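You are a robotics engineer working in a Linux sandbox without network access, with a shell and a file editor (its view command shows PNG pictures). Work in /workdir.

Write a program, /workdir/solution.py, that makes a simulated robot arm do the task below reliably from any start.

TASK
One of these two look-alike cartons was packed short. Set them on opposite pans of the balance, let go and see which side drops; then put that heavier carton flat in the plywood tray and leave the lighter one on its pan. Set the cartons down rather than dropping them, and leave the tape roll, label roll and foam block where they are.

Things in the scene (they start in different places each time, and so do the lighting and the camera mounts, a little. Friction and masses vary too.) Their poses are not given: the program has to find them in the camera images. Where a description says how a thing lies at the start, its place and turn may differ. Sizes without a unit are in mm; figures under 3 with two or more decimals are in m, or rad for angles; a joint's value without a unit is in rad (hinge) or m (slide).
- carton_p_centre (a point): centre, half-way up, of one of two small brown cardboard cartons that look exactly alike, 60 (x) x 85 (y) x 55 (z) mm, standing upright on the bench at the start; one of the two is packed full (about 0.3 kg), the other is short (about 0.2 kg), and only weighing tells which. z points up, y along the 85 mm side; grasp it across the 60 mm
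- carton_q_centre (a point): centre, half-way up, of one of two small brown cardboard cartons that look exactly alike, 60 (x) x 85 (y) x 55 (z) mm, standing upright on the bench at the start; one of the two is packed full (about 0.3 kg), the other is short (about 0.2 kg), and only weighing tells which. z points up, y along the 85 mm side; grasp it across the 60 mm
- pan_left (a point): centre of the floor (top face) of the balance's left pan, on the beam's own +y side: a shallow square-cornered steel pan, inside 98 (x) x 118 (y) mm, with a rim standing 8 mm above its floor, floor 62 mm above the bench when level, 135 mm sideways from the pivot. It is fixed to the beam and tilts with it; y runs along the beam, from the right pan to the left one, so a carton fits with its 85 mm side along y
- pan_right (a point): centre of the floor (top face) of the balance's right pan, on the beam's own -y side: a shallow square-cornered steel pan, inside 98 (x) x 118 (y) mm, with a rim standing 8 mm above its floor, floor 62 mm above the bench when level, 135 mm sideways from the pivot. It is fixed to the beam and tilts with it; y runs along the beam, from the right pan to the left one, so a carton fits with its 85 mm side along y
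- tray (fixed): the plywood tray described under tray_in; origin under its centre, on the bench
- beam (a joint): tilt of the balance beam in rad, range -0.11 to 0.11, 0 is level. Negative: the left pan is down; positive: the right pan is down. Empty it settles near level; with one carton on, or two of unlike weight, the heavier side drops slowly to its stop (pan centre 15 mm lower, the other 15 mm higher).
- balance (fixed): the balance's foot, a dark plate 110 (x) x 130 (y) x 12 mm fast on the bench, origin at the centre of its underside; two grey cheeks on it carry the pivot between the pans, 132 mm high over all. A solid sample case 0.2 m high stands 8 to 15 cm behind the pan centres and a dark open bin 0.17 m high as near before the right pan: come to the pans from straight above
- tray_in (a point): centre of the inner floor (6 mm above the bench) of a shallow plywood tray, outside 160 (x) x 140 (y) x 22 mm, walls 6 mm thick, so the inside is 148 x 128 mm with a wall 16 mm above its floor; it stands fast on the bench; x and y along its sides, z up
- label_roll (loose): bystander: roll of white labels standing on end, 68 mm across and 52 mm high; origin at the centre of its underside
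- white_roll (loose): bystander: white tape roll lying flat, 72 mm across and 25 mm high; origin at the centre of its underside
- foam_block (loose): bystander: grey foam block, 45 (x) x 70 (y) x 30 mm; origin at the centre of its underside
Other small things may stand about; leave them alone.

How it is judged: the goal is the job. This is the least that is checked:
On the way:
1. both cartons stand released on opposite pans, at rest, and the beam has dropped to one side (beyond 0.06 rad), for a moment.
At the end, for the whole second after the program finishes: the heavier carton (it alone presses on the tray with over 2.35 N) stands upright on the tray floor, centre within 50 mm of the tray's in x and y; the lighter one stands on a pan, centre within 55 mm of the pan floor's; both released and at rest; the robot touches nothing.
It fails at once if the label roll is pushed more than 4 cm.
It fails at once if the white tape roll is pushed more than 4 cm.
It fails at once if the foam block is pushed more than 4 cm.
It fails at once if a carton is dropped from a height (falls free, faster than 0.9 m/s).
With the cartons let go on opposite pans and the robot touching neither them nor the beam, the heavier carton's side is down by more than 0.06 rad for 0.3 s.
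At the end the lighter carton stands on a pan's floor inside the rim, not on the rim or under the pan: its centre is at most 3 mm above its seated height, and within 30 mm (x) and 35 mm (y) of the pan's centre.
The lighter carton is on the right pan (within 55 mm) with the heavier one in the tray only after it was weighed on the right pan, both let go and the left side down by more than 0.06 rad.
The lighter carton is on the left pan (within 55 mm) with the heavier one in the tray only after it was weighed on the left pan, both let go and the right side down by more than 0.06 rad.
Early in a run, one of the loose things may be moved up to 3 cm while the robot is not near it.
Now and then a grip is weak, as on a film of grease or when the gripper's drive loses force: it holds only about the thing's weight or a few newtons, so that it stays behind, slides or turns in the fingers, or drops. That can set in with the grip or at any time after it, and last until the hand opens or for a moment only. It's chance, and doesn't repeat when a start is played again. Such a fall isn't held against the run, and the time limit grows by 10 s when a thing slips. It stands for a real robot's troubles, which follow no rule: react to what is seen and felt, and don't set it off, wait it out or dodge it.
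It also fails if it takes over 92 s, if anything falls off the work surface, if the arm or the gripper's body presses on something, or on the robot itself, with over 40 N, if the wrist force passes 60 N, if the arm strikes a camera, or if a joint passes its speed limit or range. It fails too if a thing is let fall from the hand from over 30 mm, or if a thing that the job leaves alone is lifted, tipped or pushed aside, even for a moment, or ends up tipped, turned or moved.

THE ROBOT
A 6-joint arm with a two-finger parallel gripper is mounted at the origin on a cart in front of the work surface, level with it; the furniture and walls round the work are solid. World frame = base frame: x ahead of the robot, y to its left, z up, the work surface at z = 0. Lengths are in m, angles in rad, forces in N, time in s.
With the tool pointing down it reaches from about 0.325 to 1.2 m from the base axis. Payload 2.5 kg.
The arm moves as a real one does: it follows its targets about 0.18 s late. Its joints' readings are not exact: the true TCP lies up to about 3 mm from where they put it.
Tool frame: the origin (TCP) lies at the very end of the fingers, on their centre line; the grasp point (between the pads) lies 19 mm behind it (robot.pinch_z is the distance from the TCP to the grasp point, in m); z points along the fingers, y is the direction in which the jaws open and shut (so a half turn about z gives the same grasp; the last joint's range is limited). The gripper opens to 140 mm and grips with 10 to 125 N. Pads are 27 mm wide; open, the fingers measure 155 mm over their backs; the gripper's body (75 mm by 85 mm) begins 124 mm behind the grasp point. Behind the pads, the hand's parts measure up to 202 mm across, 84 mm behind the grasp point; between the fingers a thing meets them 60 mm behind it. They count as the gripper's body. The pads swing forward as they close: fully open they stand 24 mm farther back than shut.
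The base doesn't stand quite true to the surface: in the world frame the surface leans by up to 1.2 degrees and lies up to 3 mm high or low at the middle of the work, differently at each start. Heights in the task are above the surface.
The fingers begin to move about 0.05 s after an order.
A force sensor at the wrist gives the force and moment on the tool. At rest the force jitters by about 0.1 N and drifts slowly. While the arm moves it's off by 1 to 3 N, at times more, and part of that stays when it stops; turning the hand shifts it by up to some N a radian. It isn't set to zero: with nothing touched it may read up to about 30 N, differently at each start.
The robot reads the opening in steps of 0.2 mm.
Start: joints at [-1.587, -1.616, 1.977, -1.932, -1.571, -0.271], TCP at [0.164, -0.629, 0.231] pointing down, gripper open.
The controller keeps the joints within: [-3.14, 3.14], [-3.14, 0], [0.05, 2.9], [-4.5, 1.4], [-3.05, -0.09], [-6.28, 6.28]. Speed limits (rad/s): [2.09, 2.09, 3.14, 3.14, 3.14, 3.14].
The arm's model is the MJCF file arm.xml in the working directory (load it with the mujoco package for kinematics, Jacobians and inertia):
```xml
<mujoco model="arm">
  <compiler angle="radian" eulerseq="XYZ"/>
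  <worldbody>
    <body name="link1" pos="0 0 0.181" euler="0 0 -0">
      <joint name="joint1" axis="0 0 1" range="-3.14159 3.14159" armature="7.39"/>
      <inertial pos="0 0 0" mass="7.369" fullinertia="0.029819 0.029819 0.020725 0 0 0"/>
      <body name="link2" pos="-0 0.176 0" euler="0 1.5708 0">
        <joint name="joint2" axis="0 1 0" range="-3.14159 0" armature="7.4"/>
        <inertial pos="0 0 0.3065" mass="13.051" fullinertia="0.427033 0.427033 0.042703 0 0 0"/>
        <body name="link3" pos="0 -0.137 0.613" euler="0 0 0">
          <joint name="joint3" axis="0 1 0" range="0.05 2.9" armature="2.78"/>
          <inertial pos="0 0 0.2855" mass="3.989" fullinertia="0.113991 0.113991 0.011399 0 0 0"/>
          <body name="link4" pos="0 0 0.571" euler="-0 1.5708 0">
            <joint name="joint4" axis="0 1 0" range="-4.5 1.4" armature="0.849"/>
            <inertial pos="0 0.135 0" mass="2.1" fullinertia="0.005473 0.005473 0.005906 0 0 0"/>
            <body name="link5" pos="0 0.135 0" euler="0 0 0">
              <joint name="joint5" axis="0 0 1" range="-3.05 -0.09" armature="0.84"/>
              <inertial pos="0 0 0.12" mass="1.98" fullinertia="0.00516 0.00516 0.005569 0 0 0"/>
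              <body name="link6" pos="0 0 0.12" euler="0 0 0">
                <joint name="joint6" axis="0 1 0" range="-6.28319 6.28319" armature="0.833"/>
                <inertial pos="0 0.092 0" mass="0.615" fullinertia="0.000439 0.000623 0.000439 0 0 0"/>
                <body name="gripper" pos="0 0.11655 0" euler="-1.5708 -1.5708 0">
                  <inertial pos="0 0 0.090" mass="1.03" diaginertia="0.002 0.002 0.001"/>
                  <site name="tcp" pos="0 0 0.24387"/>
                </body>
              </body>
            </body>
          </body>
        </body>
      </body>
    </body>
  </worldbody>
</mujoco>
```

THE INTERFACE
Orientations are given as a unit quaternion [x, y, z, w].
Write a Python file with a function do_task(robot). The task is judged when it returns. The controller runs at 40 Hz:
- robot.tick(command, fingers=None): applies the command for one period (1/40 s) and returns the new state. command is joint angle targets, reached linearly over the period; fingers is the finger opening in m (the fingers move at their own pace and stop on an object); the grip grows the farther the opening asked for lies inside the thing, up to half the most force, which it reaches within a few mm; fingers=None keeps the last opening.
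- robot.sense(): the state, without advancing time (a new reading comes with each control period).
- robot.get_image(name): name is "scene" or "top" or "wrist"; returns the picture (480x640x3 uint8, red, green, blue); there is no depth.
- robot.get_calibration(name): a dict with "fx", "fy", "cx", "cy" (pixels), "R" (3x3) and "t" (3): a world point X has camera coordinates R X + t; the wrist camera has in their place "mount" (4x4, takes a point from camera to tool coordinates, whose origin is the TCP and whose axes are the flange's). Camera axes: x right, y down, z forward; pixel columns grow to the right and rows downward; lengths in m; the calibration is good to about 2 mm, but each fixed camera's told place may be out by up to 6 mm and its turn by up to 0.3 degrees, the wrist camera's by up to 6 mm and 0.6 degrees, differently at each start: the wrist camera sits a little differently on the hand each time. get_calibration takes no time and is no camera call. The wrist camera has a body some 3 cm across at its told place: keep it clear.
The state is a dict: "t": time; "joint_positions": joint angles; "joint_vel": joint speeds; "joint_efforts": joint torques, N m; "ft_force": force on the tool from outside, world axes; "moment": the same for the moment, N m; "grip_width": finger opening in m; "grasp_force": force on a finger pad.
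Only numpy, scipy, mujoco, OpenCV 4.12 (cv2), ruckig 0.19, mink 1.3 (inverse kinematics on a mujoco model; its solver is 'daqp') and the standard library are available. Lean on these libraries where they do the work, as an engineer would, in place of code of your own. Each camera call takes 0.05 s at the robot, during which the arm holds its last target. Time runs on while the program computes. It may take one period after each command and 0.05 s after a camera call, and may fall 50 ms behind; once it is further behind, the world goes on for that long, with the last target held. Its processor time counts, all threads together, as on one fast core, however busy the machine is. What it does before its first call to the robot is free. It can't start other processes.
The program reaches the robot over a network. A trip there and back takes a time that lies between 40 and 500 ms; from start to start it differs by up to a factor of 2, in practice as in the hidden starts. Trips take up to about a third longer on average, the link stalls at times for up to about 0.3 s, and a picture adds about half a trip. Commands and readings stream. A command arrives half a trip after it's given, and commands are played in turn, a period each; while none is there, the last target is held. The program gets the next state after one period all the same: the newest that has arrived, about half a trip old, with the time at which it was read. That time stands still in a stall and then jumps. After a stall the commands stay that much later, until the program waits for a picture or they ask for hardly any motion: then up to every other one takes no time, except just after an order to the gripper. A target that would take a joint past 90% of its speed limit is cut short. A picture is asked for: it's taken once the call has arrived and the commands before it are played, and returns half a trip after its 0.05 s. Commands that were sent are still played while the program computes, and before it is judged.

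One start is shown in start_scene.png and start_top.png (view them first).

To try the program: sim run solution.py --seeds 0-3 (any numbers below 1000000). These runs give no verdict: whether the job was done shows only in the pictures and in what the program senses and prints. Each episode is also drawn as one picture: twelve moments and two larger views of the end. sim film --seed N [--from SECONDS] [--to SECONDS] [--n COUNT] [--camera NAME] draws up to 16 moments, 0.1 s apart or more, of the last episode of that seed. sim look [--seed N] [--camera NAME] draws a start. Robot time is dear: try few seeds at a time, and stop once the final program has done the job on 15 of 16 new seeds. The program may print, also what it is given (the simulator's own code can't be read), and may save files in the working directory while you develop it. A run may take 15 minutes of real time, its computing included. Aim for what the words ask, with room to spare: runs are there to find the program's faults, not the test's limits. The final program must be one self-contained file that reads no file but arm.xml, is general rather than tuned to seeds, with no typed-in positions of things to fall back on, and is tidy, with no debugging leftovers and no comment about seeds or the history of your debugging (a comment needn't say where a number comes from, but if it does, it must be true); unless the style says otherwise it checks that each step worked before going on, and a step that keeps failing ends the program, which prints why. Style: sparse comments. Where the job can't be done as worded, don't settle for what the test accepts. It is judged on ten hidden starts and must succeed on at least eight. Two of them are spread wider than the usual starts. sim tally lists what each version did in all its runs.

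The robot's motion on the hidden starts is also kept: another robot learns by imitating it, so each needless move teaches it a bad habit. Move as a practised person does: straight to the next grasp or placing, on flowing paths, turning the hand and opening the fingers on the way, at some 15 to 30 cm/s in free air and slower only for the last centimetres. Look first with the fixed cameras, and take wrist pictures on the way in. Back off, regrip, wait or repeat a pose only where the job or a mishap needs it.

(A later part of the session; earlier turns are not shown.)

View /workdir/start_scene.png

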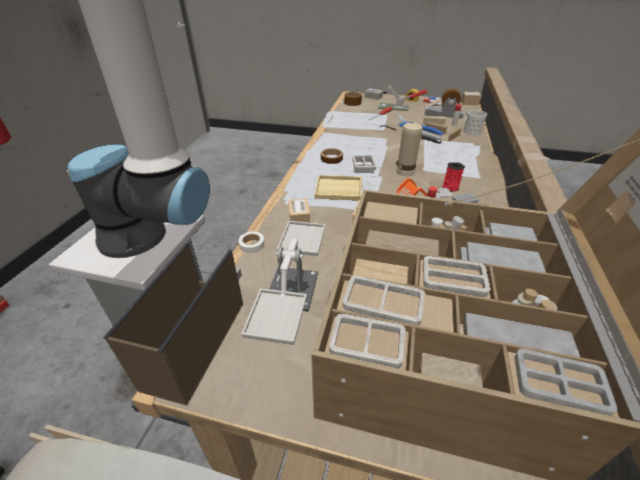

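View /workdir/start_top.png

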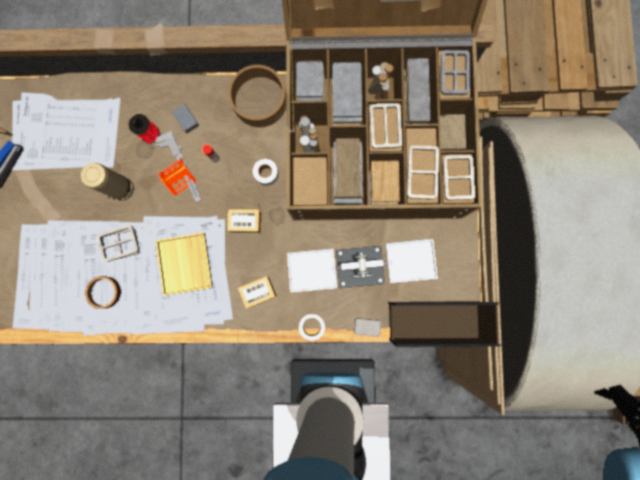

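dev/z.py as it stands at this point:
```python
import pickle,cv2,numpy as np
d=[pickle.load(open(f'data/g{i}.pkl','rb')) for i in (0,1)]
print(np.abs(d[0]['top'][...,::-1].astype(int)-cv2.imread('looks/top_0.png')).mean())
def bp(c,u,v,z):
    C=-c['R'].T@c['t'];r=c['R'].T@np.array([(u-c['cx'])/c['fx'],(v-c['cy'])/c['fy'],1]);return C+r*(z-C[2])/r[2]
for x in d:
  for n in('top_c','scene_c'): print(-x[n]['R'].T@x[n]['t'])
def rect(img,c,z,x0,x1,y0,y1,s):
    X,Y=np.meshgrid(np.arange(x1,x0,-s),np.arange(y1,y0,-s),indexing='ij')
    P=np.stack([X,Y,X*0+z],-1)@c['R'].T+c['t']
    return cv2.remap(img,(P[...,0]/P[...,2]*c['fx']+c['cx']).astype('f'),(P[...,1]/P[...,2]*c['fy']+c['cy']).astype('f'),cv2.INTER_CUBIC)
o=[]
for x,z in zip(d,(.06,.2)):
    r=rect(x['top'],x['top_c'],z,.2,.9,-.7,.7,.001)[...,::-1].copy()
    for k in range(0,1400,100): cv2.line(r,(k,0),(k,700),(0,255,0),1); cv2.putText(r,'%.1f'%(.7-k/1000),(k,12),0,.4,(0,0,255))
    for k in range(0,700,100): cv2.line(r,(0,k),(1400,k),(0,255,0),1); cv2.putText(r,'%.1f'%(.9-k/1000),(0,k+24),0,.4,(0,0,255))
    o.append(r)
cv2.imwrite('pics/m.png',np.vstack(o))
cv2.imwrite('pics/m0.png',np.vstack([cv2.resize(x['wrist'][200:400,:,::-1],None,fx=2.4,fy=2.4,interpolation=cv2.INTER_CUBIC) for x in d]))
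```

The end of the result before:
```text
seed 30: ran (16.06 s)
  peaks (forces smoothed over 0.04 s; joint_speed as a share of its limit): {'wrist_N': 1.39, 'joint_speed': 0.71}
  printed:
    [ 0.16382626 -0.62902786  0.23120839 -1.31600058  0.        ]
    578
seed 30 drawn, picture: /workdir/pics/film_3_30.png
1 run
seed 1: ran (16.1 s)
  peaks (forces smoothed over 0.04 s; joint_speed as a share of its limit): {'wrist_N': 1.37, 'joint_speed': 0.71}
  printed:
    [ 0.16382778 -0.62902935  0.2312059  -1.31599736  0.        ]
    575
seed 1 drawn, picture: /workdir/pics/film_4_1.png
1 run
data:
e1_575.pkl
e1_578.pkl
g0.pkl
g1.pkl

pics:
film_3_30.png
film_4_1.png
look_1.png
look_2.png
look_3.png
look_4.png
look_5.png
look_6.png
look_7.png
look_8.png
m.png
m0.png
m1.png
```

```bash
cd /workdir; cat > dev/mont.py <<'E'
import pickle,cv2,numpy as np,sys
def mont(I,out,n=3):
    I=list(I)
    while len(I)%n: I.append(I[0]*0)
    cv2.imwrite(out,np.vstack([np.hstack(I[i:i+n]) for i in range(0,len(I),n)])[...,::-1])
if __name__=='__main__':
    P=pickle.load(open(sys.argv[1],'rb'))[0]
    mont([p[1] for p in P[int(sys.argv[3]):int(sys.argv[4])]],sys.argv[2])
E
python dev/mont.py data/e1_578.pkl pics/m0.png 3 12; python dev/mont.py data/e1_575.pkl pics/m1.png 3 12
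```

View /workdir/pics/m0.png

View /workdir/pics/m1.png

View /workdir/pics/film_3_30.png

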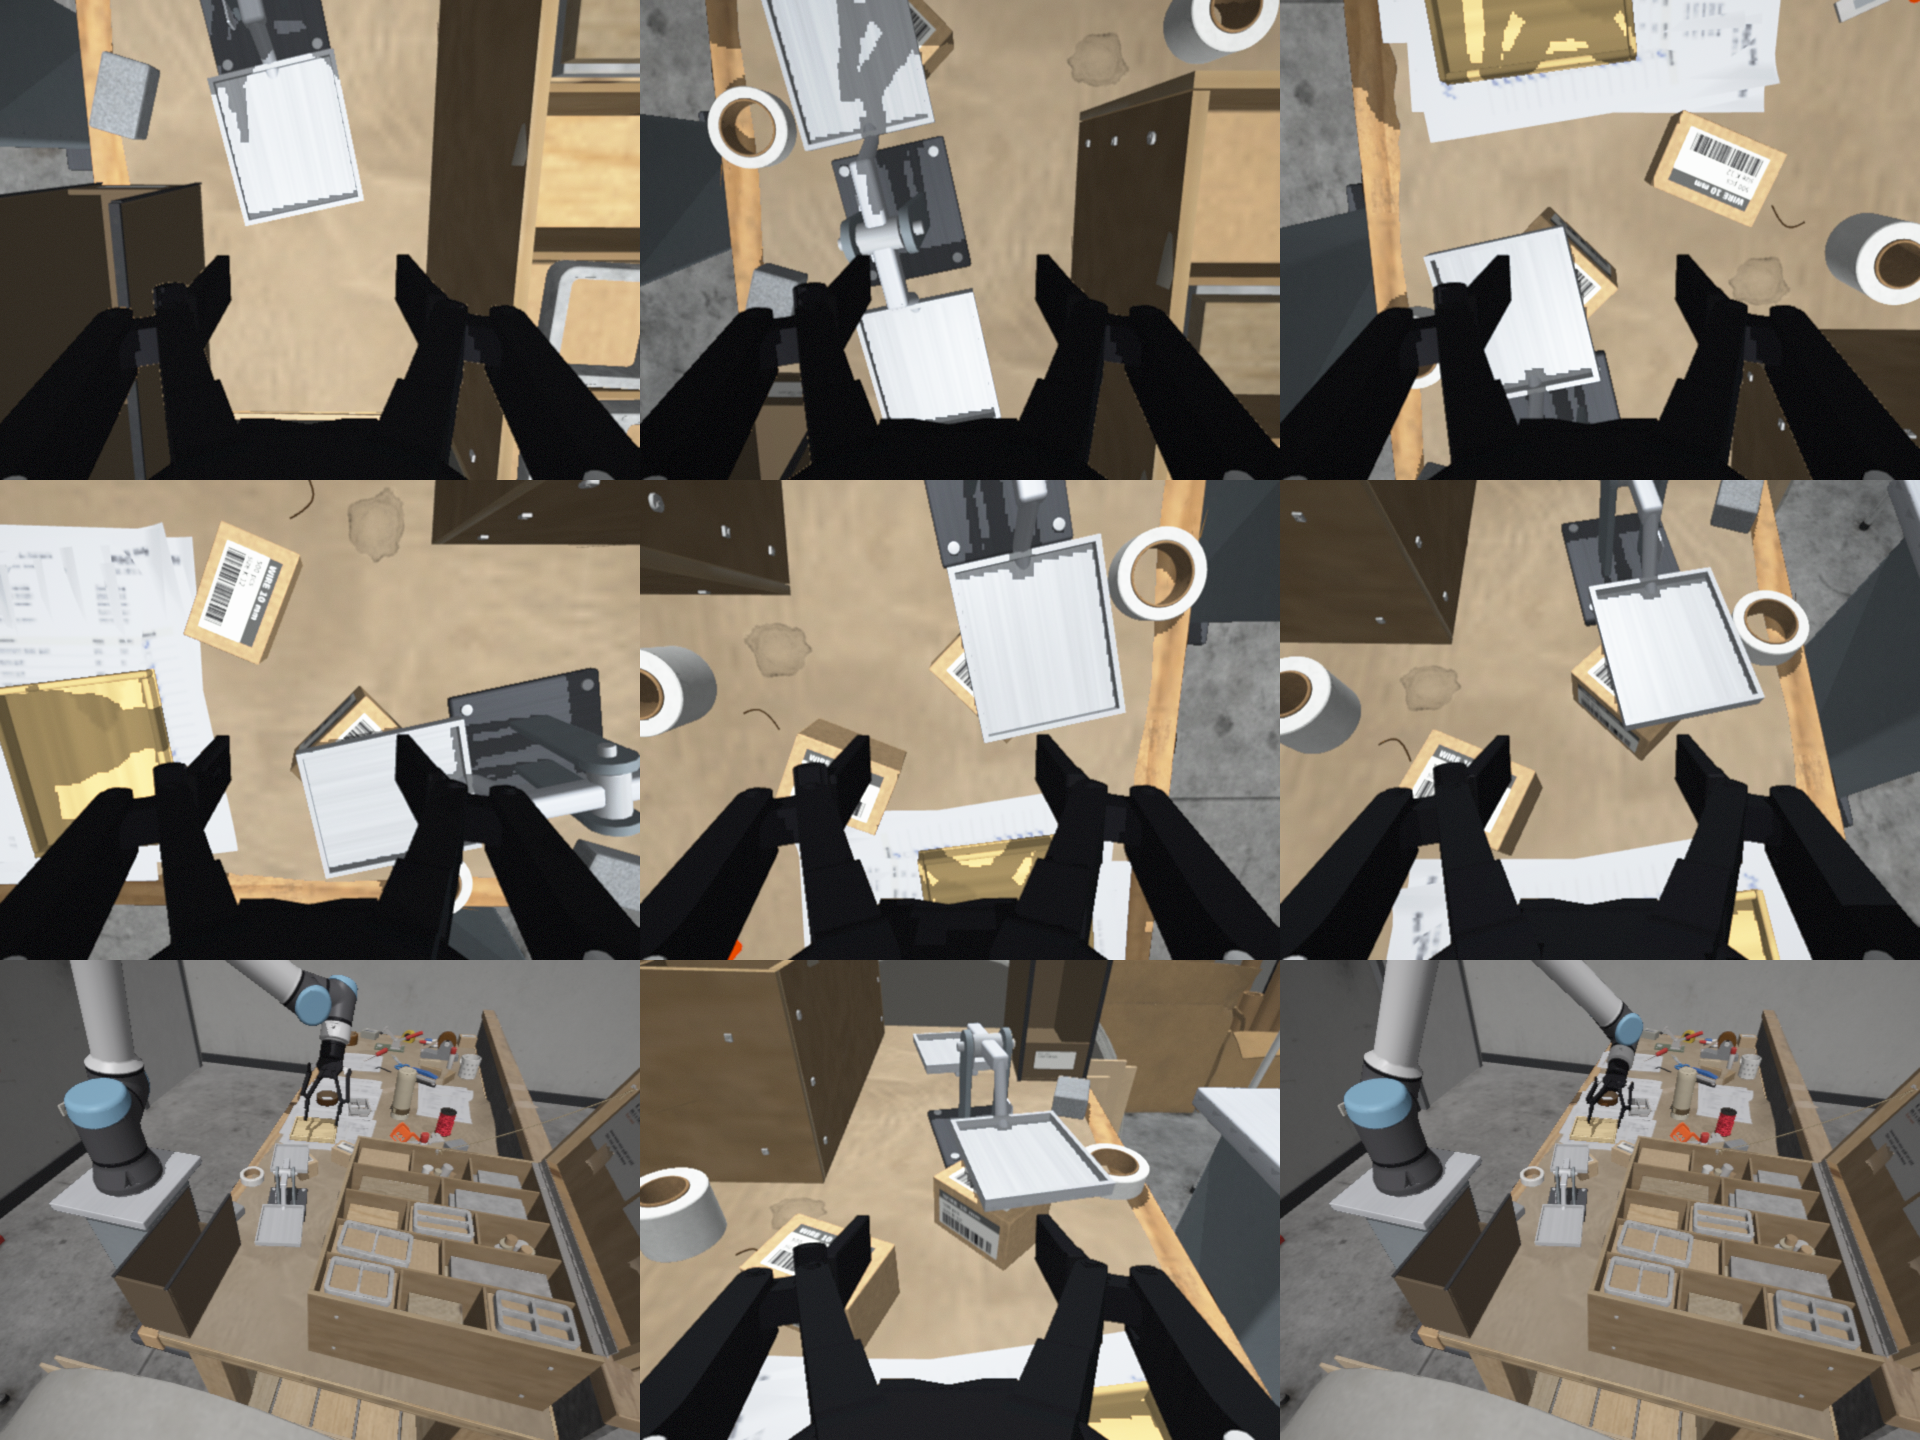

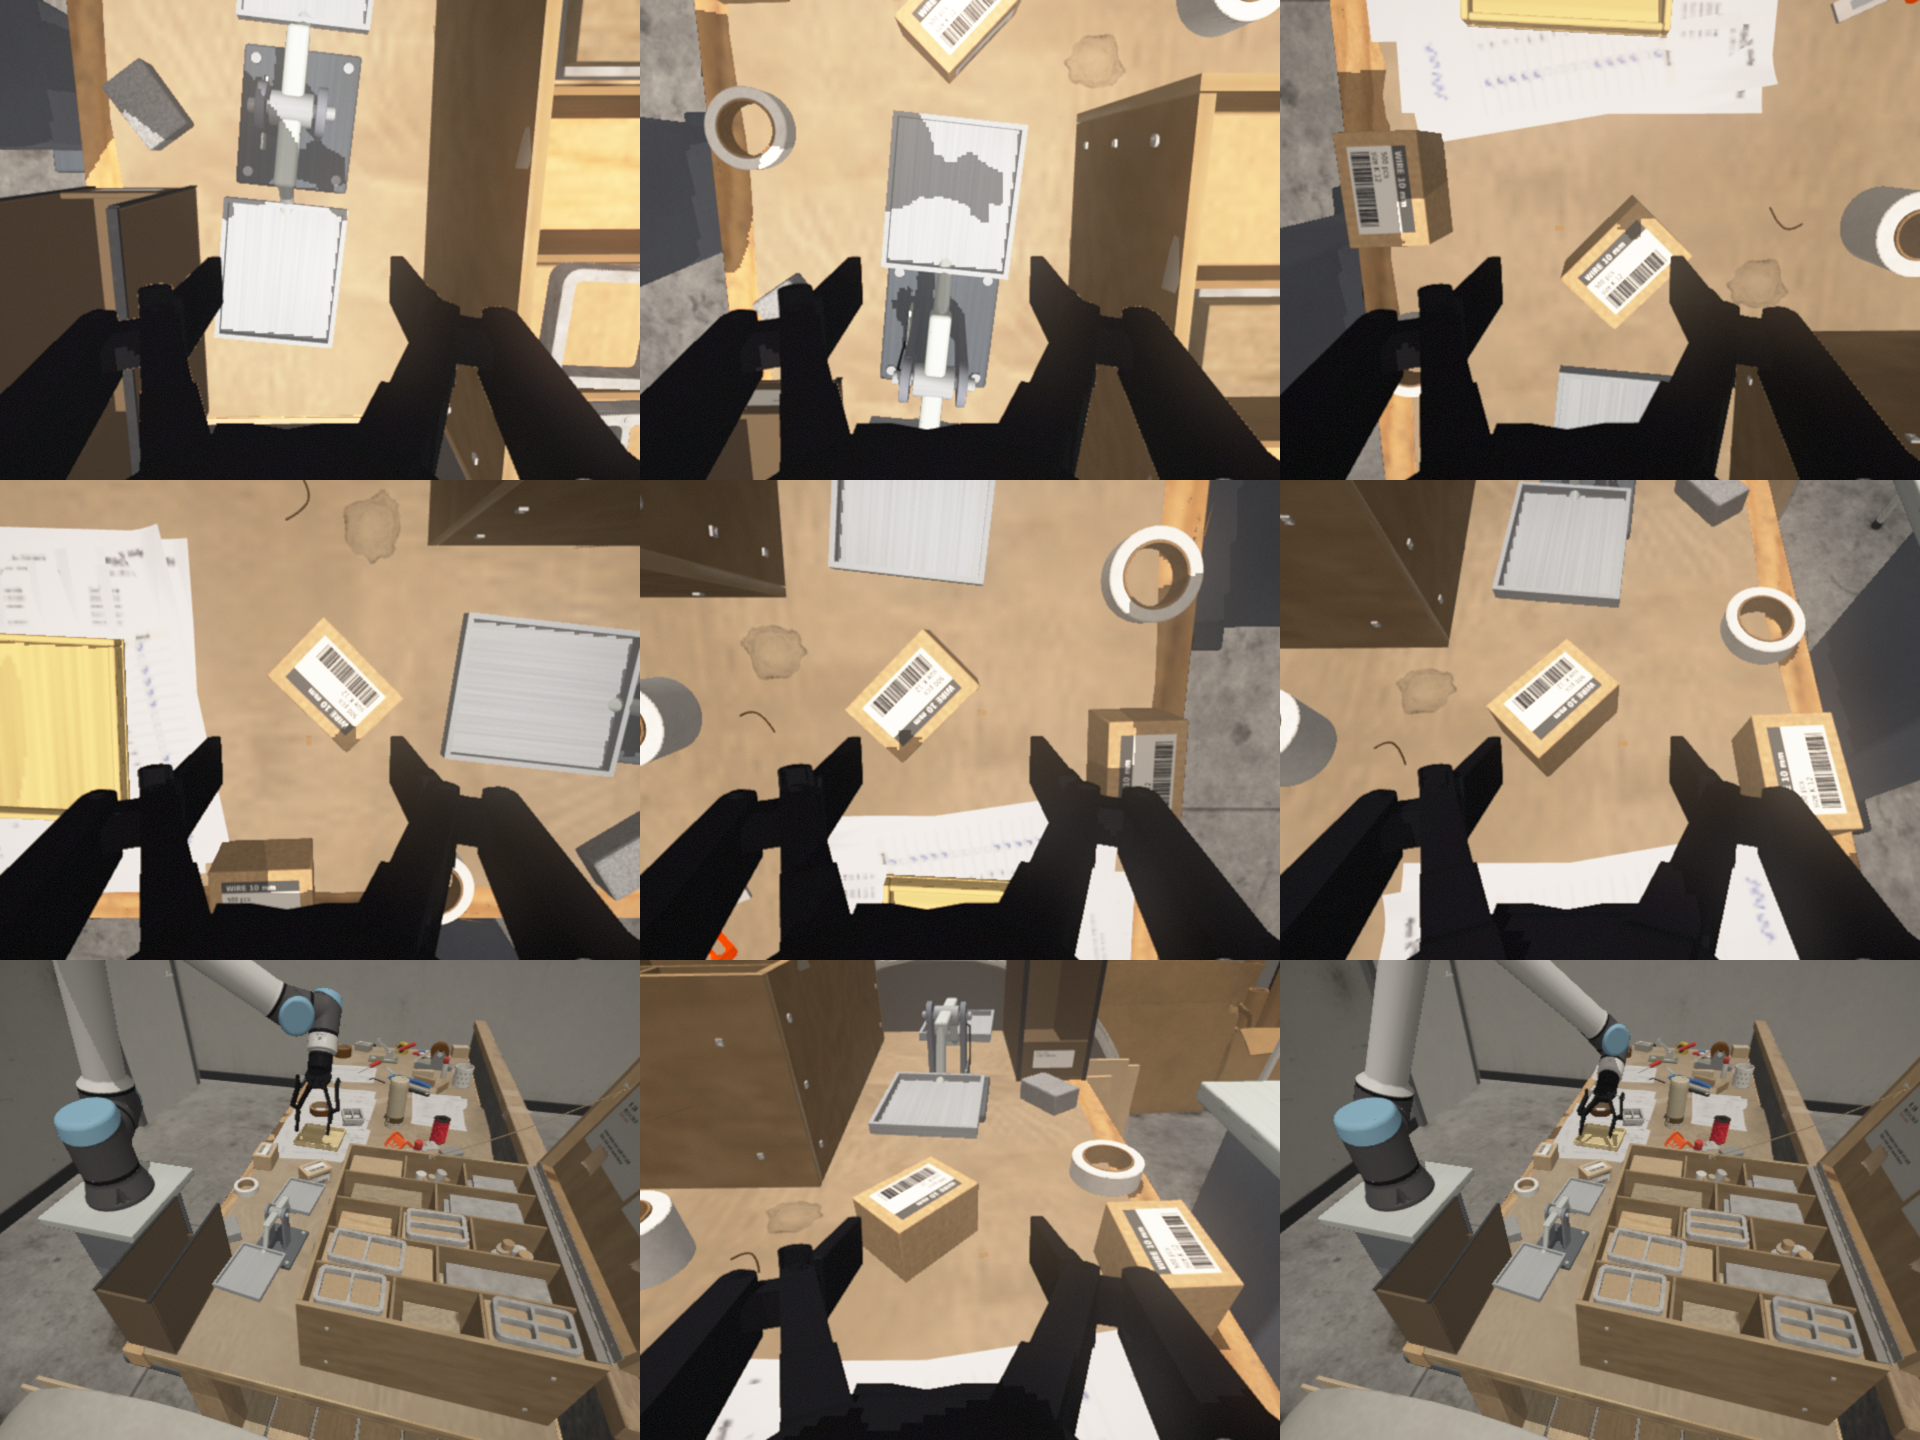

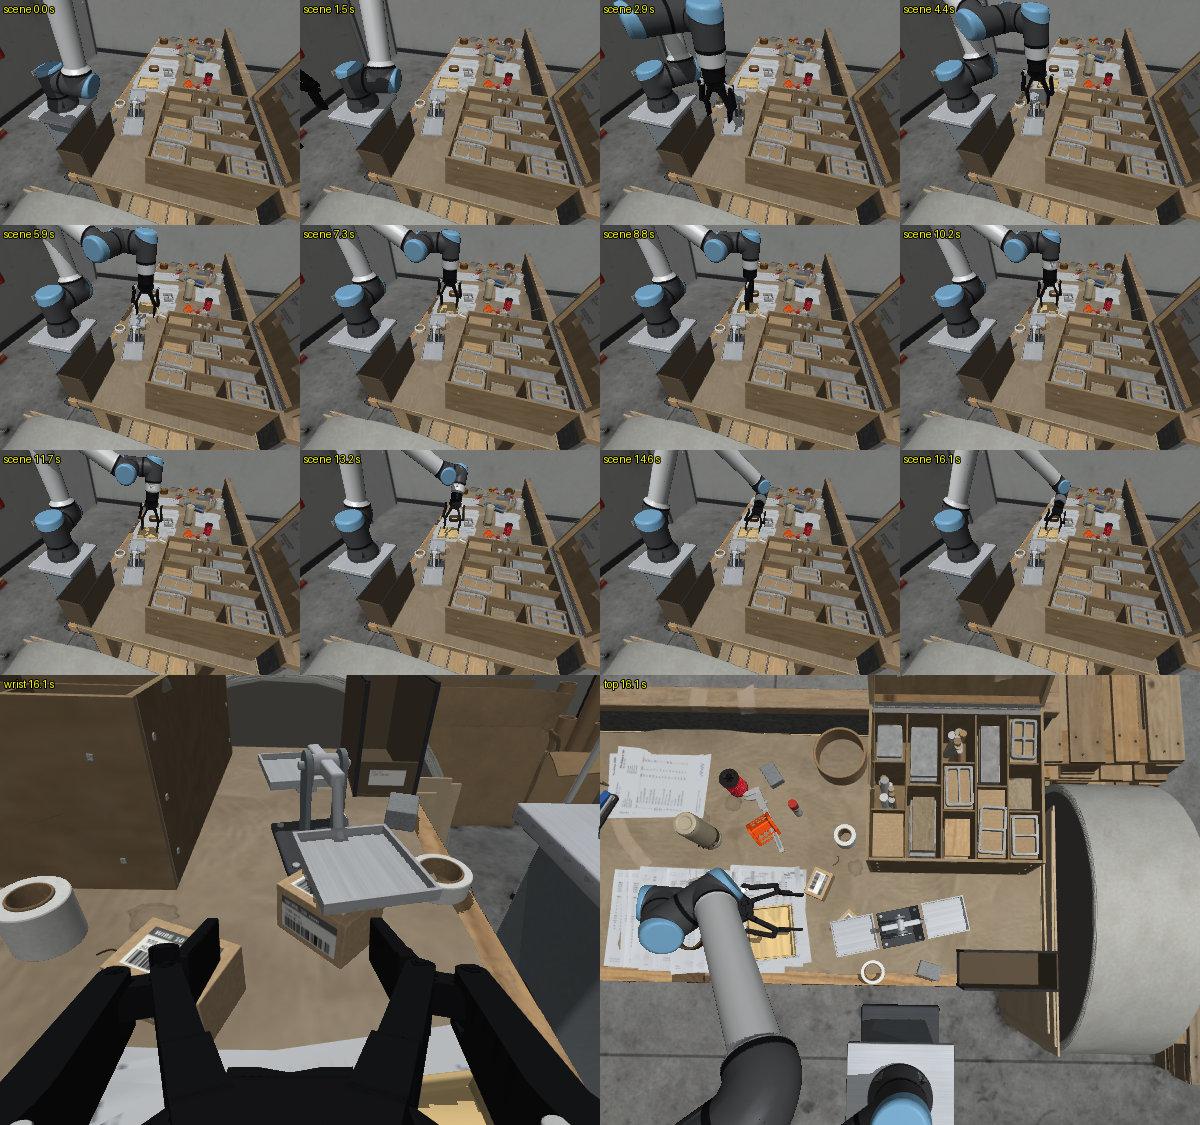

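```bash
cd /workdir; for s in $(seq 48 119); do f=$(sim look --seed $s --camera top | awk '{print $2}'); mv $f looks/top_$s.png; done
cat > dev/calib_looks.py <<'E'
import pickle,cv2,numpy as np
d=pickle.load(open('data/g1.pkl','rb')); c=d['top_c']; ref=d['top']
print(np.abs(ref[...,::-1].astype(int)-cv2.imread('looks/top_0.png')).mean())
K=np.array([[c['fx'],0,c['cx']],[0,c['fy'],c['cy']],[0,0,1]])
sift=cv2.SIFT_create(contrastThreshold=.015)
g=lambda im:cv2.resize(cv2.cvtColor(im,cv2.COLOR_RGB2GRAY),None,fx=2,fy=2,interpolation=cv2.INTER_CUBIC)
k0,d0=sift.detectAndCompute(g(ref),None)
out={}
for s in range(120):
    im=cv2.imread(f'looks/top_{s}.png')[...,::-1].copy()
    k,dd=sift.detectAndCompute(g(im),None)
    m=[a for a,b in cv2.BFMatcher().knnMatch(d0,dd,k=2) if a.distance<.75*b.distance]
    p0=np.array([k0[a.queryIdx].pt for a in m])/2-.25; p1=np.array([k[a.trainIdx].pt for a in m])/2-.25
    ok=(p0[:,1]>40)&(p0[:,1]<345)&(p0[:,0]<490); p0=p0[ok];p1=p1[ok]
    z=np.where(((p0[:,0]>290)&(p0[:,1]<212)),.17,.01)
    C=-c['R'].T@c['t']; r=np.c_[p0,np.ones(len(p0))]@np.linalg.inv(K).T@c['R']; X=C+r*((z-C[2])/r[:,2])[:,None]
    ok,rv,tv,inl=cv2.solvePnPRansac(X,p1,K,None,cv2.Rodrigues(c['R'])[0],c['t'].copy().reshape(3,1),True,reprojectionError=1.2)
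    R=cv2.Rodrigues(rv)[0]; out[s]=(im,dict(c,R=R,t=tv.ravel()))
    if s<5: print(s,len(inl),-R.T@tv.ravel())
pickle.dump(out,open('data/looks.pkl','wb'))
E
python dev/calib_looks.py
cat > dev/z2.py <<'E'
exec(open('dev/base.py').read())
import cv2
o=[]
for f,k,c0,yaw in (('e1_575',7,(.56,.2),.75),('e1_578',6,(.64,.25),-.4)):
    P=pickle.load(open(f'data/{f}.pkl','rb'))[0]
    _,im,c,s=P[k]; T=np.linalg.inv(fk(s['joint_positions'])@c['mount'])
    a,b=np.meshgrid(np.arange(-.1,.1,.00025),np.arange(.1,-.1,-.00025))
    X=np.stack([c0[0]+a*np.cos(yaw)-b*np.sin(yaw),c0[1]+a*np.sin(yaw)+b*np.cos(yaw),a*0+.055],-1)@T[:3,:3].T+T[:3,3]
    o.append(cv2.remap(im,(X[...,0]/X[...,2]*c['fx']+c['cx']).astype('f'),(X[...,1]/X[...,2]*c['fy']+c['cy']).astype('f'),cv2.INTER_CUBIC))
cv2.imwrite('pics/m.png',np.hstack(o)[...,::-1])
E
python dev/z2.py
```

View /workdir/pics/m.png

```text
1.817341579861111
0 904 [0.46593457 0.00426707 1.40499866]
1 388 [ 0.47393911 -0.00754558  1.4049854 ]
2 376 [ 0.45544348 -0.01267936  1.42906995]
3 401 [ 0.46796321 -0.01168065  1.42447931]
4 305 [ 0.47531534 -0.0105135   1.40395709]
```

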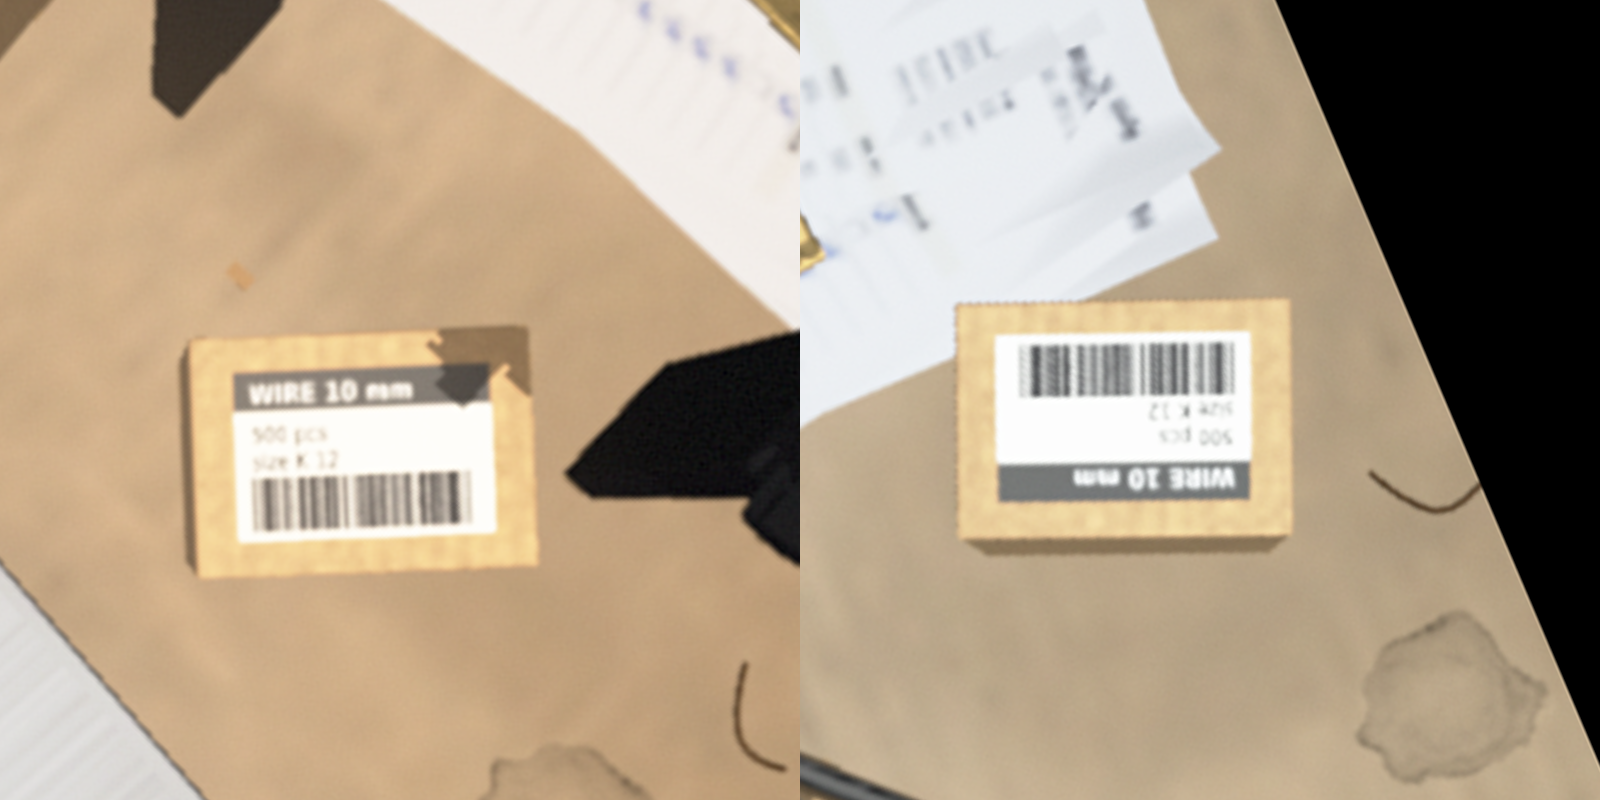

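```bash
cd /workdir; python -c "import mujoco;print(mujoco.__version__)"; cat > dev/p1.py <<'E'
"""Weigh two cartons on the balance, then put the heavier one in the tray."""
import itertools
from collections import namedtuple
from dataclasses import dataclass

import cv2
import mink
import mujoco
import numpy as np
import ruckig
from scipy.spatial.transform import Rotation

cv2.setNumThreads(1)

# Half sizes. A thing's own x runs along its longer side; the balance's x points to the left pan.
CARTON = np.array([0.0425, 0.030, 0.0275])
LABEL = (0.032, 0.021)
PAN = np.array([0.061, 0.051, 0.0055])
FOOT = np.array([0.065, 0.055, 0.006])
TRAY = np.array([0.080, 0.070, 0.011])
FOAM = np.array([0.035, 0.0225, 0.015])
TAPE_ROLL = np.array([0.036, 0.036, 0.0125])
LABEL_ROLL = np.array([0.034, 0.034, 0.026])
PAN_ARM, PAN_FLOOR, PAN_RIM, PIVOT_Z, BALANCE_TOP, BEAM_STOP = 0.135, 0.062, 0.008, 0.115, 0.132, 0.11
TRAY_FLOOR, TRAY_WALL, CASE_TOP, BIN_TOP = 0.006, 0.006, 0.20, 0.17
LEFT, RIGHT = 1, -1
WORK_AREA = (0.27, 0.90, -0.52, 0.70)


class Failure(Exception):
    """The job cannot go on."""


# ---------------------------------------------------------------- geometry

def frame(x=0.0, y=0.0, z=0.0, yaw=0.0, pitch=0.0, roll=0.0):
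    """Transform whose x axis heads along yaw and rises by pitch."""
    T = np.eye(4)
    T[:3, :3] = Rotation.from_euler("ZYX", [yaw, -pitch, roll]).as_matrix()
    T[:3, 3] = x, y, z
    return T


def pose_of(T):
    """x, y, z, yaw and pitch of a transform."""
    return np.r_[T[:3, 3], np.arctan2(T[1, 0], T[0, 0]), np.arcsin(np.clip(T[2, 0], -1, 1))]


def apply(T, points):
    return points @ T[:3, :3].T + T[:3, 3]


def wrap(angle):
    return (angle + np.pi) % (2 * np.pi) - np.pi


def span(reach, step):
    return np.arange(-round(reach / step), round(reach / step) + 1) * step


def disc(radius, step):
    x, y = np.meshgrid(span(radius, step), span(radius, step))
    return np.c_[x.ravel(), y.ravel(), np.zeros(x.size)][np.hypot(x, y).ravel() <= radius + 1e-6]


inv = np.linalg.inv
FLIP = frame(roll=np.pi)
SIGNS = np.array(list(itertools.product((-1, 1), repeat=3)))
Solid = namedtuple("Solid", "T half round", defaults=(False,))


def pan_floor(balance, side):
    """Frame on a pan's floor; balance is x, y, z, yaw, beam tilt."""
    return frame(*balance[:2], balance[2] + PIVOT_Z, *balance[3:]) @ frame(side * PAN_ARM, 0, PAN_FLOOR - PIVOT_Z)


def pan_solid(balance, side):
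    return Solid(pan_floor(balance, side) @ frame(z=PAN_RIM - PAN[2]), PAN)


def pad_setback(opening):
    """How far the finger tips stand behind the TCP: they swing on 0.1 m links."""
    return 0.1 - np.sqrt(0.01 - (opening / 2 - 0.005) ** 2)


# ---------------------------------------------------------------- edge models
# One row per sample: point, tangent, outward direction, normals of the two faces, kind.

ANY, GREY, DARK = 0, 1, 2  # any contrast; grey inside and brown outside; dark inside


def line_edge(a, b, outward, face1, face2, kind, step=0.009):
    a, b = np.asarray(a, float), np.asarray(b, float)
    length = np.linalg.norm(b - a)
    n = max(3, round(length / step))
    points = a + np.outer(np.linspace(0.12, 0.88, n), b - a)
    return np.c_[points, np.tile(np.r_[(b - a) / length, outward, face1, face2, kind], (n, 1))]


def box_edges(half, kind):
    rows = []
    for i, j, k in ((0, 1, 2), (1, 2, 0), (2, 0, 1)):
        for sj, sk in itertools.product((-1, 1), repeat=2):
            along, n1, n2 = np.eye(3)[i], sj * np.eye(3)[j], sk * np.eye(3)[k]
            rows.append(line_edge((n1 + n2 - along) * half, (n1 + n2 + along) * half, n1 + n2, n1, n2, kind))
    return np.vstack(rows)


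def rect_edges(hx, hy, z, kind, step=0.009):
    up = (0, 0, 1)
    return np.vstack([line_edge((-hx, s * hy, z), (hx, s * hy, z), (0, s, 0), up, up, kind, step) for s in (-1, 1)]
                     + [line_edge((s * hx, -hy, z), (s * hx, hy, z), (s, 0, 0), up, up, kind, step) for s in (-1, 1)])


def ring_edges(half):
    a = np.linspace(0, 2 * np.pi, 28, endpoint=False)
    return np.array([[half[0] * c, half[0] * s, half[2], -s, c, 0, c, s, 0, 0, 0, 1, 0, 0, 1, ANY]
                     for c, s in zip(np.cos(a), np.sin(a))])


def moved(edges, T):
    out = edges.copy()
    out[:, :15] = (edges[:, :15].reshape(-1, 3) @ T[:3, :3].T).reshape(-1, 15)
    out[:, :3] += T[:3, 3]
    return out


CARTON_EDGES = np.vstack([box_edges(CARTON, ANY), rect_edges(*LABEL, CARTON[2], GREY, 0.006)])
PAN_EDGES = box_edges(PAN, GREY)
FOOT_EDGES = moved(box_edges(FOOT, GREY), frame(z=FOOT[2]))
TRAY_EDGES = np.vstack([moved(box_edges(TRAY, ANY), frame(z=TRAY[2])),
                        rect_edges(*(TRAY[:2] - TRAY_WALL), 2 * TRAY[2], ANY, 0.018)])


def balance_edges(balance):
    return np.vstack([moved(PAN_EDGES, pan_solid(balance, side).T) for side in (LEFT, RIGHT)]
                     + [moved(FOOT_EDGES, frame(*balance[:4]))])


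# ---------------------------------------------------------------- vision

def features(rgb):
    """Log brightness and brownness; shadows hardly change the second."""
    r, g, b = cv2.split(rgb.astype(np.float32))
    total = r + g + b + 60
    return cv2.merge([np.log(total), 4 * (r - b) / total])


Fit = namedtuple("Fit", "x support count")


class View:
    """A picture and its camera; `world` takes world points to camera coordinates."""

    def __init__(self, image, calibration, world):
        c = calibration
        self.K = np.array([[c["fx"], 0, c["cx"]], [0, c["fy"], c["cy"]], [0, 0, 1]])
        self.image, self.world, self.eye = image, world, inv(world)[:3, 3]
        self.P = self.K @ world[:3]
        self.feat = features(image)
        self.blocked = np.zeros(image.shape[:2], np.uint8)
        self.edge_maps = None

    def project(self, points):
        h = points @ self.P[:, :3].T + self.P[:, 3]
        return h[:, :2] / np.maximum(h[:, 2:], 1e-3)

    def on_plane(self, pixels, z):
        rays = np.c_[pixels, np.ones(len(pixels))] @ inv(self.P[:, :3]).T
        return self.eye + rays * (z - self.eye[2]) / rays[:, 2:]

    def mask(self, solids):
        """Pixels to ignore: the fingers, the border and whatever lies behind the solids."""
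        mask = self.blocked.copy()
        for s in solids:
            corners = self.project(apply(s.T, SIGNS * s.half)).clip(-4000, 4000)
            cv2.fillConvexPoly(mask, cv2.convexHull(np.int32(corners)), 1)
        mask[[0, -1]] = mask[:, [0, -1]] = 1
        return cv2.dilate(mask, np.ones((7, 7), np.uint8))

    def facing(self, edges):
        """Samples that can show: either face towards the camera, or on the outline if grey on brown."""
        ray = self.eye - edges[:, :3]
        front1, front2 = (ray * edges[:, 9:12]).sum(1) > 0, (ray * edges[:, 12:15]).sum(1) > 0
        crease = (edges[:, 9:12] * edges[:, 12:15]).sum(1) < 0.5
        return (front1 | front2) & ~(front1 & front2 & crease & (edges[:, 15] == GREY))

    def normals(self, edges):
        uv = self.project(edges[:, :3])
        along = self.project(edges[:, :3] + 1e-3 * edges[:, 3:6]) - uv
        out = self.project(edges[:, :3] + 1e-3 * edges[:, 6:9]) - uv
        n = along[:, ::-1] * (1, -1) / (np.linalg.norm(along, axis=1, keepdims=True) + 1e-9)
        return uv, n * np.where((n * out).sum(1, keepdims=True) < 0, -1, 1)

    def oriented_edges(self):
        """Half-size edge strength for 16 directions, of kinds ANY and GREY."""
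        if self.edge_maps is None:
            small = cv2.pyrDown(self.feat)
            gx, gy = (cv2.Sobel(small, cv2.CV_32F, *d, scale=1 / 8) for d in ((1, 0), (0, 1)))
            maps = np.empty((2, 16) + small.shape[:2], np.float32)
            for k in range(8):
                c, s = float(np.cos(k * np.pi / 8)), float(np.sin(k * np.pi / 8))
                across, along = cv2.split(gx * c + gy * s), cv2.split(gy * c - gx * s)
                maps[ANY, k] = maps[ANY, k + 8] = cv2.magnitude(*across) - 2 * cv2.magnitude(*along)
                for sign, turn in ((1, k), (-1, k + 8)):
                    maps[GREY, turn] = sign * across[1] - 2 * np.abs(along[1])
            maps = np.clip(maps * np.float32([30, 12])[:, None, None, None], 0, 1).reshape(32, *small.shape[:2])
            self.edge_maps = np.stack([cv2.dilate(m, np.ones((3, 3), np.uint8)) - 0.4 for m in maps])
        return self.edge_maps

    def search(self, edges, frames, shifts, mask, keep):
        """The best few of the frames, each tried at every world shift."""
        maps, free = self.oriented_edges(), (1 - mask[::2, ::2]).astype(np.float32).ravel()
        height, width = maps.shape[1:]
        offset = np.float32(shifts @ self.P[:, :3].T)
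        scores = []
        for T in frames:
            e = moved(edges, T)
            e = e[self.facing(e)]
            n = self.normals(e)[1]
            layer = np.int32(e[:, 15]) * 16 + np.int32(np.round(np.arctan2(n[:, 1], n[:, 0]) * 8 / np.pi)) % 16
            h = np.float32(e[:, :3] @ self.P[:, :3].T + self.P[:, 3])
            scale = 0.5 / np.maximum(h[:, 2:] + offset[:, 2], 1e-3)
            u = np.int32(((h[:, :1] + offset[:, 0]) * scale + 0.5).clip(0, width - 1))
            v = np.int32(((h[:, 1:2] + offset[:, 1]) * scale + 0.5).clip(0, height - 1))
            pixel = v * width + u
            scores.append((maps.take(pixel + layer[:, None] * height * width) * free.take(pixel)).sum(0))
        scores, best = np.array(scores), []
        turns = np.array([T[:3, :3].ravel() for T in frames])
        for _ in range(keep):
            i, j = np.unravel_index(scores.argmax(), scores.shape)
            best.append(frame(*shifts[j]) @ frames[i])
            scores[np.ix_(turns @ turns[i] > 2.96, np.linalg.norm(shifts - shifts[j], axis=1) < 0.007)] = -np.inf
        return best

    def measure(self, edges, reach, mask):
        """Per sample: whether it is in sight, its pixel and normal, and offset and weight of the edge found."""
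        uv, n = self.normals(edges)
        u, v = np.int32(uv.clip(0, (mask.shape[1] - 1, mask.shape[0] - 1))).T
        seen = self.facing(edges) & (mask[v, u] == 0)
        steps = np.arange(-reach - 2, reach + 3)
        grid = np.float32(uv[:, None] + steps[:, None] * n[:, None])
        profile = cv2.remap(self.feat, grid, None, cv2.INTER_LINEAR, borderMode=cv2.BORDER_REPLICATE)
        slope = (profile[:, 2:] - profile[:, :-2]) / 2
        g = np.choose(np.int32(edges[:, 15:]), [np.linalg.norm(slope, axis=2), 0.6 * slope[..., 1], slope[..., 0]])
        mid = g[:, 1:-1]
        peak = (mid >= g[:, :-2]) & (mid > g[:, 2:]) & (mid > 0.012)
        merit = peak * np.minimum(mid / 0.035, 1) * (1 - 0.6 * np.abs(steps[2:-2]) / (reach + 1))
        rows, k = np.arange(len(g)), merit.argmax(1)
        a, b, c = g[rows, k], g[rows, k + 1], g[rows, k + 2]
        offset = k - reach + np.clip((c - a) / (2 * np.maximum(2 * b - a - c, 1e-6)), -0.5, 0.5)
        return seen, uv, n, offset, seen * peak[rows, k] * np.minimum(b / 0.035, 1)

    def fit(self, model, start, sigma, mask, reaches=(6, 3, 2), prior=None):
        """Robust fit of model(x), a set of edges, with a Gaussian prior; sigma 0 fixes a parameter."""
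        x, sigma = np.array(start, float), np.array(sigma, float)
        prior = x.copy() if prior is None else prior
        free = np.flatnonzero(sigma)
        for reach in reaches:
            _, uv, n, offset, weight = self.measure(model(x), reach, mask)
            J = np.stack([((self.project(model(x + 1e-3 * np.diag(sigma)[i])[:, :3]) - uv) * n).sum(1) * 1e3
                          for i in free], 1)
            step = np.zeros(len(free))
            for scale in (reach, reach / 2, reach / 3, reach / 3):
                w = 0.3 * weight / (1 + ((offset - J @ step) / scale) ** 2) ** 2
                step = np.linalg.solve(J.T * w @ J + np.eye(len(free)), J.T * w @ offset - (x - prior)[free] / sigma[free])
            x[free] += step * sigma[free]
        seen, _, _, offset, weight = self.measure(model(x), 2, mask)
        count = (weight * np.exp(-(offset / 1.5) ** 2)).sum()
        return Fit(x, count / max(seen.sum(), 1), count)

    def locate(self, edges, frames, shifts, sigma, hidden_by=(), keep=3):
        """Search, then refine; sigma is for x, y, z, yaw, pitch and roll in the thing's own frame."""
        mask, fits = self.mask(hidden_by), []
        for T in self.search(edges, frames, shifts, mask, keep):
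            fit = self.fit(lambda x: moved(edges, T @ frame(*x)), np.zeros(6), sigma, mask)
            fits.append(fit._replace(x=T @ frame(*fit.x)))
        return max(fits, key=lambda f: f.count * f.support)


def wrist_mount(image, calibration, opening):
    """The wrist camera's mount, corrected by the outline of the two finger pads."""
    told, tip, rows = calibration["mount"], -pad_setback(opening), []
    for s in (-1, 1):
        inner, outer, eye = s * opening / 2, s * (opening / 2 + 0.007), (0, 0, -1)
        rows += [line_edge((-0.0135, inner, tip), (0.0135, inner, tip), (0, -s, 0), eye, eye, DARK, 0.002),
                 line_edge((0.0135, inner, tip), (0.0135, outer, tip), (1, 0, 0), eye, eye, DARK, 0.0007),
                 line_edge((0.0135, outer, tip), (0.0135, outer, tip - 0.04), (0, s, 0), eye, eye, DARK, 0.003),
                 line_edge((-0.0135, inner, tip), (-0.0135, inner, tip - 0.04), (-1, 0, 0), eye, eye, DARK, 0.003)]
    pads = moved(np.vstack(rows), inv(told))
    view = View(image, calibration, np.eye(4))
    view.feat[..., 0] = cv2.GaussianBlur(image.max(2).clip(55, 110) / np.float32(100), (0, 0), 0.7)
    fit = view.fit(lambda x: moved(pads, frame(*x)), np.zeros(6), [0.004] * 3 + [0.006] * 3, view.mask([]),
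                   reaches=(24, 16, 8, 4, 2))
    if fit.support < 0.5:
        raise Failure("the wrist camera does not show the fingers")
    return told @ inv(frame(*fit.x))


class Plan:
    """The top picture redrawn as a map of the work area at one height."""

    def __init__(self, view, z, step, area=WORK_AREA):
        self.z, self.step = z, step
        self.xy = np.stack(np.meshgrid(np.arange(*area[:2], step), np.arange(*area[2:], step)), -1)
        points = np.c_[self.xy.reshape(-1, 2), np.full(self.xy.size // 2, z)]
        self.pixels = np.float32(view.project(points)).reshape(self.xy.shape)
        self.feat = self.warp(cv2.GaussianBlur(view.feat, (0, 0), step / 0.007))

    def warp(self, image):
        return cv2.remap(image, self.pixels, None, cv2.INTER_LINEAR, borderMode=cv2.BORDER_REPLICATE)

    def match(self, patches, yaws, gains, avoid=(), count=1, round=False):
        """Best places, as (score, frame), of a picture painted from (x, y, half x, half y, colour) patches."""
        outer = patches[0][2:4]
        best, best_yaw = np.full(self.xy.shape[:2], -1, np.float32), np.zeros(self.xy.shape[:2])
        layers = [(g, self.feat[..., c] - self.feat[..., c].mean(), c) for c, g in enumerate(gains) if g]
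        for yaw in yaws:
            c, s = np.cos(yaw), np.sin(yaw)
            gx, gy = np.meshgrid(span(abs(c) * outer[0] + abs(s) * outer[1], self.step),
                                 span(abs(s) * outer[0] + abs(c) * outer[1], self.step))
            u, v = c * gx + s * gy, c * gy - s * gx
            paint, window = np.zeros(u.shape + (3,)), None
            for x, y, hx, hy, colour in patches:
                depth = hx - np.hypot(u, v) if round else np.minimum(hx - abs(u - x), hy - abs(v - y))
                cover = np.clip(0.5 + depth / 0.007, 0, 1)[..., None]
                if window is None:
                    window, cover = np.float32(depth > 0), 1
                paint += cover * (colour - paint)
            paint, window = features(paint), window / window.sum()
            product = power = spread = 0
            for gain, layer, channel in layers:
                wanted = paint[..., channel] - (paint[..., channel] * window).sum()
                product += gain * cv2.filter2D(layer, -1, wanted * window)
                power += gain * (wanted ** 2 * window).sum()
                spread += gain * (cv2.filter2D(layer ** 2, -1, window) - cv2.filter2D(layer, -1, window) ** 2)
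            score = product / np.sqrt(power * (spread + 0.1 * power))
            best_yaw[score > best] = yaw
            best = np.maximum(best, score)
        found = []
        for _ in range(count):
            for solid in avoid:
                local = (self.xy - solid.T[:2, 3]) @ solid.T[:2, :2]
                best[(np.abs(local) < solid.half[:2]).all(-1)] = -1
            k = np.unravel_index(best.argmax(), best.shape)
            found.append((float(best[k]), frame(*self.xy[k], 0, best_yaw[k])))
            avoid = [Solid(found[-1][1], np.array(outer) + 0.012)]
        return found


BENCH, CARD, WHITE, STEEL, SLATE = (150, 125, 95), (230, 190, 130), (240, 240, 235), (185, 185, 188), (70, 72, 78)
CARTON_PICTURE = [(0, 0, 0.049, 0.0365, BENCH), (0, 0, *CARTON[:2], CARD), (0, 0, *LABEL, WHITE),
                  (0, 0.0164, LABEL[0], 0.0046, (125, 125, 120)), (0, -0.0112, 0.027, 0.0068, (125, 125, 120))]
BALANCE_PICTURE = [(0, 0, 0.215, 0.072, BENCH), (0, 0, 0.062, 0.053, SLATE), (0, 0, 0.055, 0.008, STEEL),
                   (PAN_ARM, 0, *PAN[:2], STEEL), (-PAN_ARM, 0, *PAN[:2], STEEL)]
TRAY_PICTURE = [(0, 0, 0.098, 0.088, STEEL), (0, 0, *TRAY[:2], (230, 195, 110))]
FOAM_PICTURE = [(0, 0, 0.047, 0.034, BENCH), (0, 0, *FOAM[:2], (140, 140, 138))]


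def roll_picture(half, bore):
    return [(0, 0, half[0] + 0.01, half[0] + 0.01, BENCH), (0, 0, *half[:2], WHITE), (0, 0, bore, bore, BENCH)]
E
cat > dev/t1.py <<'E'
exec(open('dev/p1.py').read())
import pickle,time
L=pickle.load(open('data/looks.pkl','rb'))
def topview(s):
    im,c=L[s]; W=np.eye(4); W[:3,:3]=c['R']; W[:3,3]=c['t']; return View(im,c,W)
def draw(v,e,im,col=(255,0,0),k=1):
    e=e[v.facing(e)]
    for p in v.project(e[:,:3]): cv2.circle(im,tuple(np.int32(((p+.5)*k-.5).clip(-1e4,1e4)*16)),12,col,-1,cv2.LINE_AA,4)
if __name__=='__main__':
  out=[]
  for s in range(120):
    t=time.process_time(); v=topview(s)
    (sb,B),=Plan(v,.06,.007).match(BALANCE_PICTURE,np.pi/2+span(.6,.06),(.3,1))
    f=v.fit(balance_edges,pose_of(B),[.01,.01,0,.05,0],v.mask([]),reaches=(4,3,2)); b=f.x
    t1=time.process_time()
    case=Solid(frame(.9,-.15),np.array([.24,.27,.1]))
    tr=Plan(v,.02,.007).match(TRAY_PICTURE,span(np.pi/2,.13),(0,1),[case],2)
    ft=v.fit(lambda x:moved(TRAY_EDGES,frame(*x)),pose_of(tr[0][1])[:4],[.01,.01,0,.1],v.mask([]),reaches=(4,3,2))
    t2=time.process_time()
    pl=Plan(v,.055,.004)
    ca=pl.match(CARTON_PICTURE,np.arange(0,6.28,np.pi/12),(1,1),[case,Solid(tr[0][1],TRAY)],3)
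    t3=time.process_time()
    r1=Plan(v,.025,.004).match(roll_picture(TAPE_ROLL,.026),[0],(1,1),[case],2,True)
    r2=pl.match(roll_picture(LABEL_ROLL,.019),[0],(1,1),[case],2,True)
    fo=Plan(v,.03,.005).match(FOAM_PICTURE,span(np.pi/2,.26),(1,1),[case],2)
    t4=time.process_time()
    print(s,'bal %.2f %.2f'%(sb,f.support),b[[0,1,3]].round(3),'tray %.2f %.2f %.2f'%(tr[0][0],tr[1][0],ft.support),'cart',np.round([c[0] for c in ca],2),'rolls',np.round([c[0] for c in r1+r2+fo],2),fo[0][1][:2,3].round(2),np.diff([t,t1,t2,t3,t4]).round(2) if s<3 else '')
    im=v.image.copy(); draw(v,balance_edges(b),im); draw(v,moved(TRAY_EDGES,frame(*ft.x)),im)
    for c,col in zip(ca,((0,255,0),(0,255,0),(0,0,255))): draw(v,moved(rect_edges(*CARTON[:2],.055,0),c[1]),im,col)
    draw(v,moved(ring_edges(TAPE_ROLL*[1,1,2]),r1[0][1]),im);draw(v,moved(ring_edges(LABEL_ROLL*[1,1,2]),r2[0][1]),im,(0,0,255));draw(v,moved(rect_edges(*FOAM[:2],.03,0),fo[0][1]),im)
    out.append(im[140:360,120:500])
  from mont import mont
  for k in range(4): mont(out[30*k:30*k+30],f'pics/m{k}.png',5)
E
OMP_NUM_THREADS=1 python dev/t1.py
```

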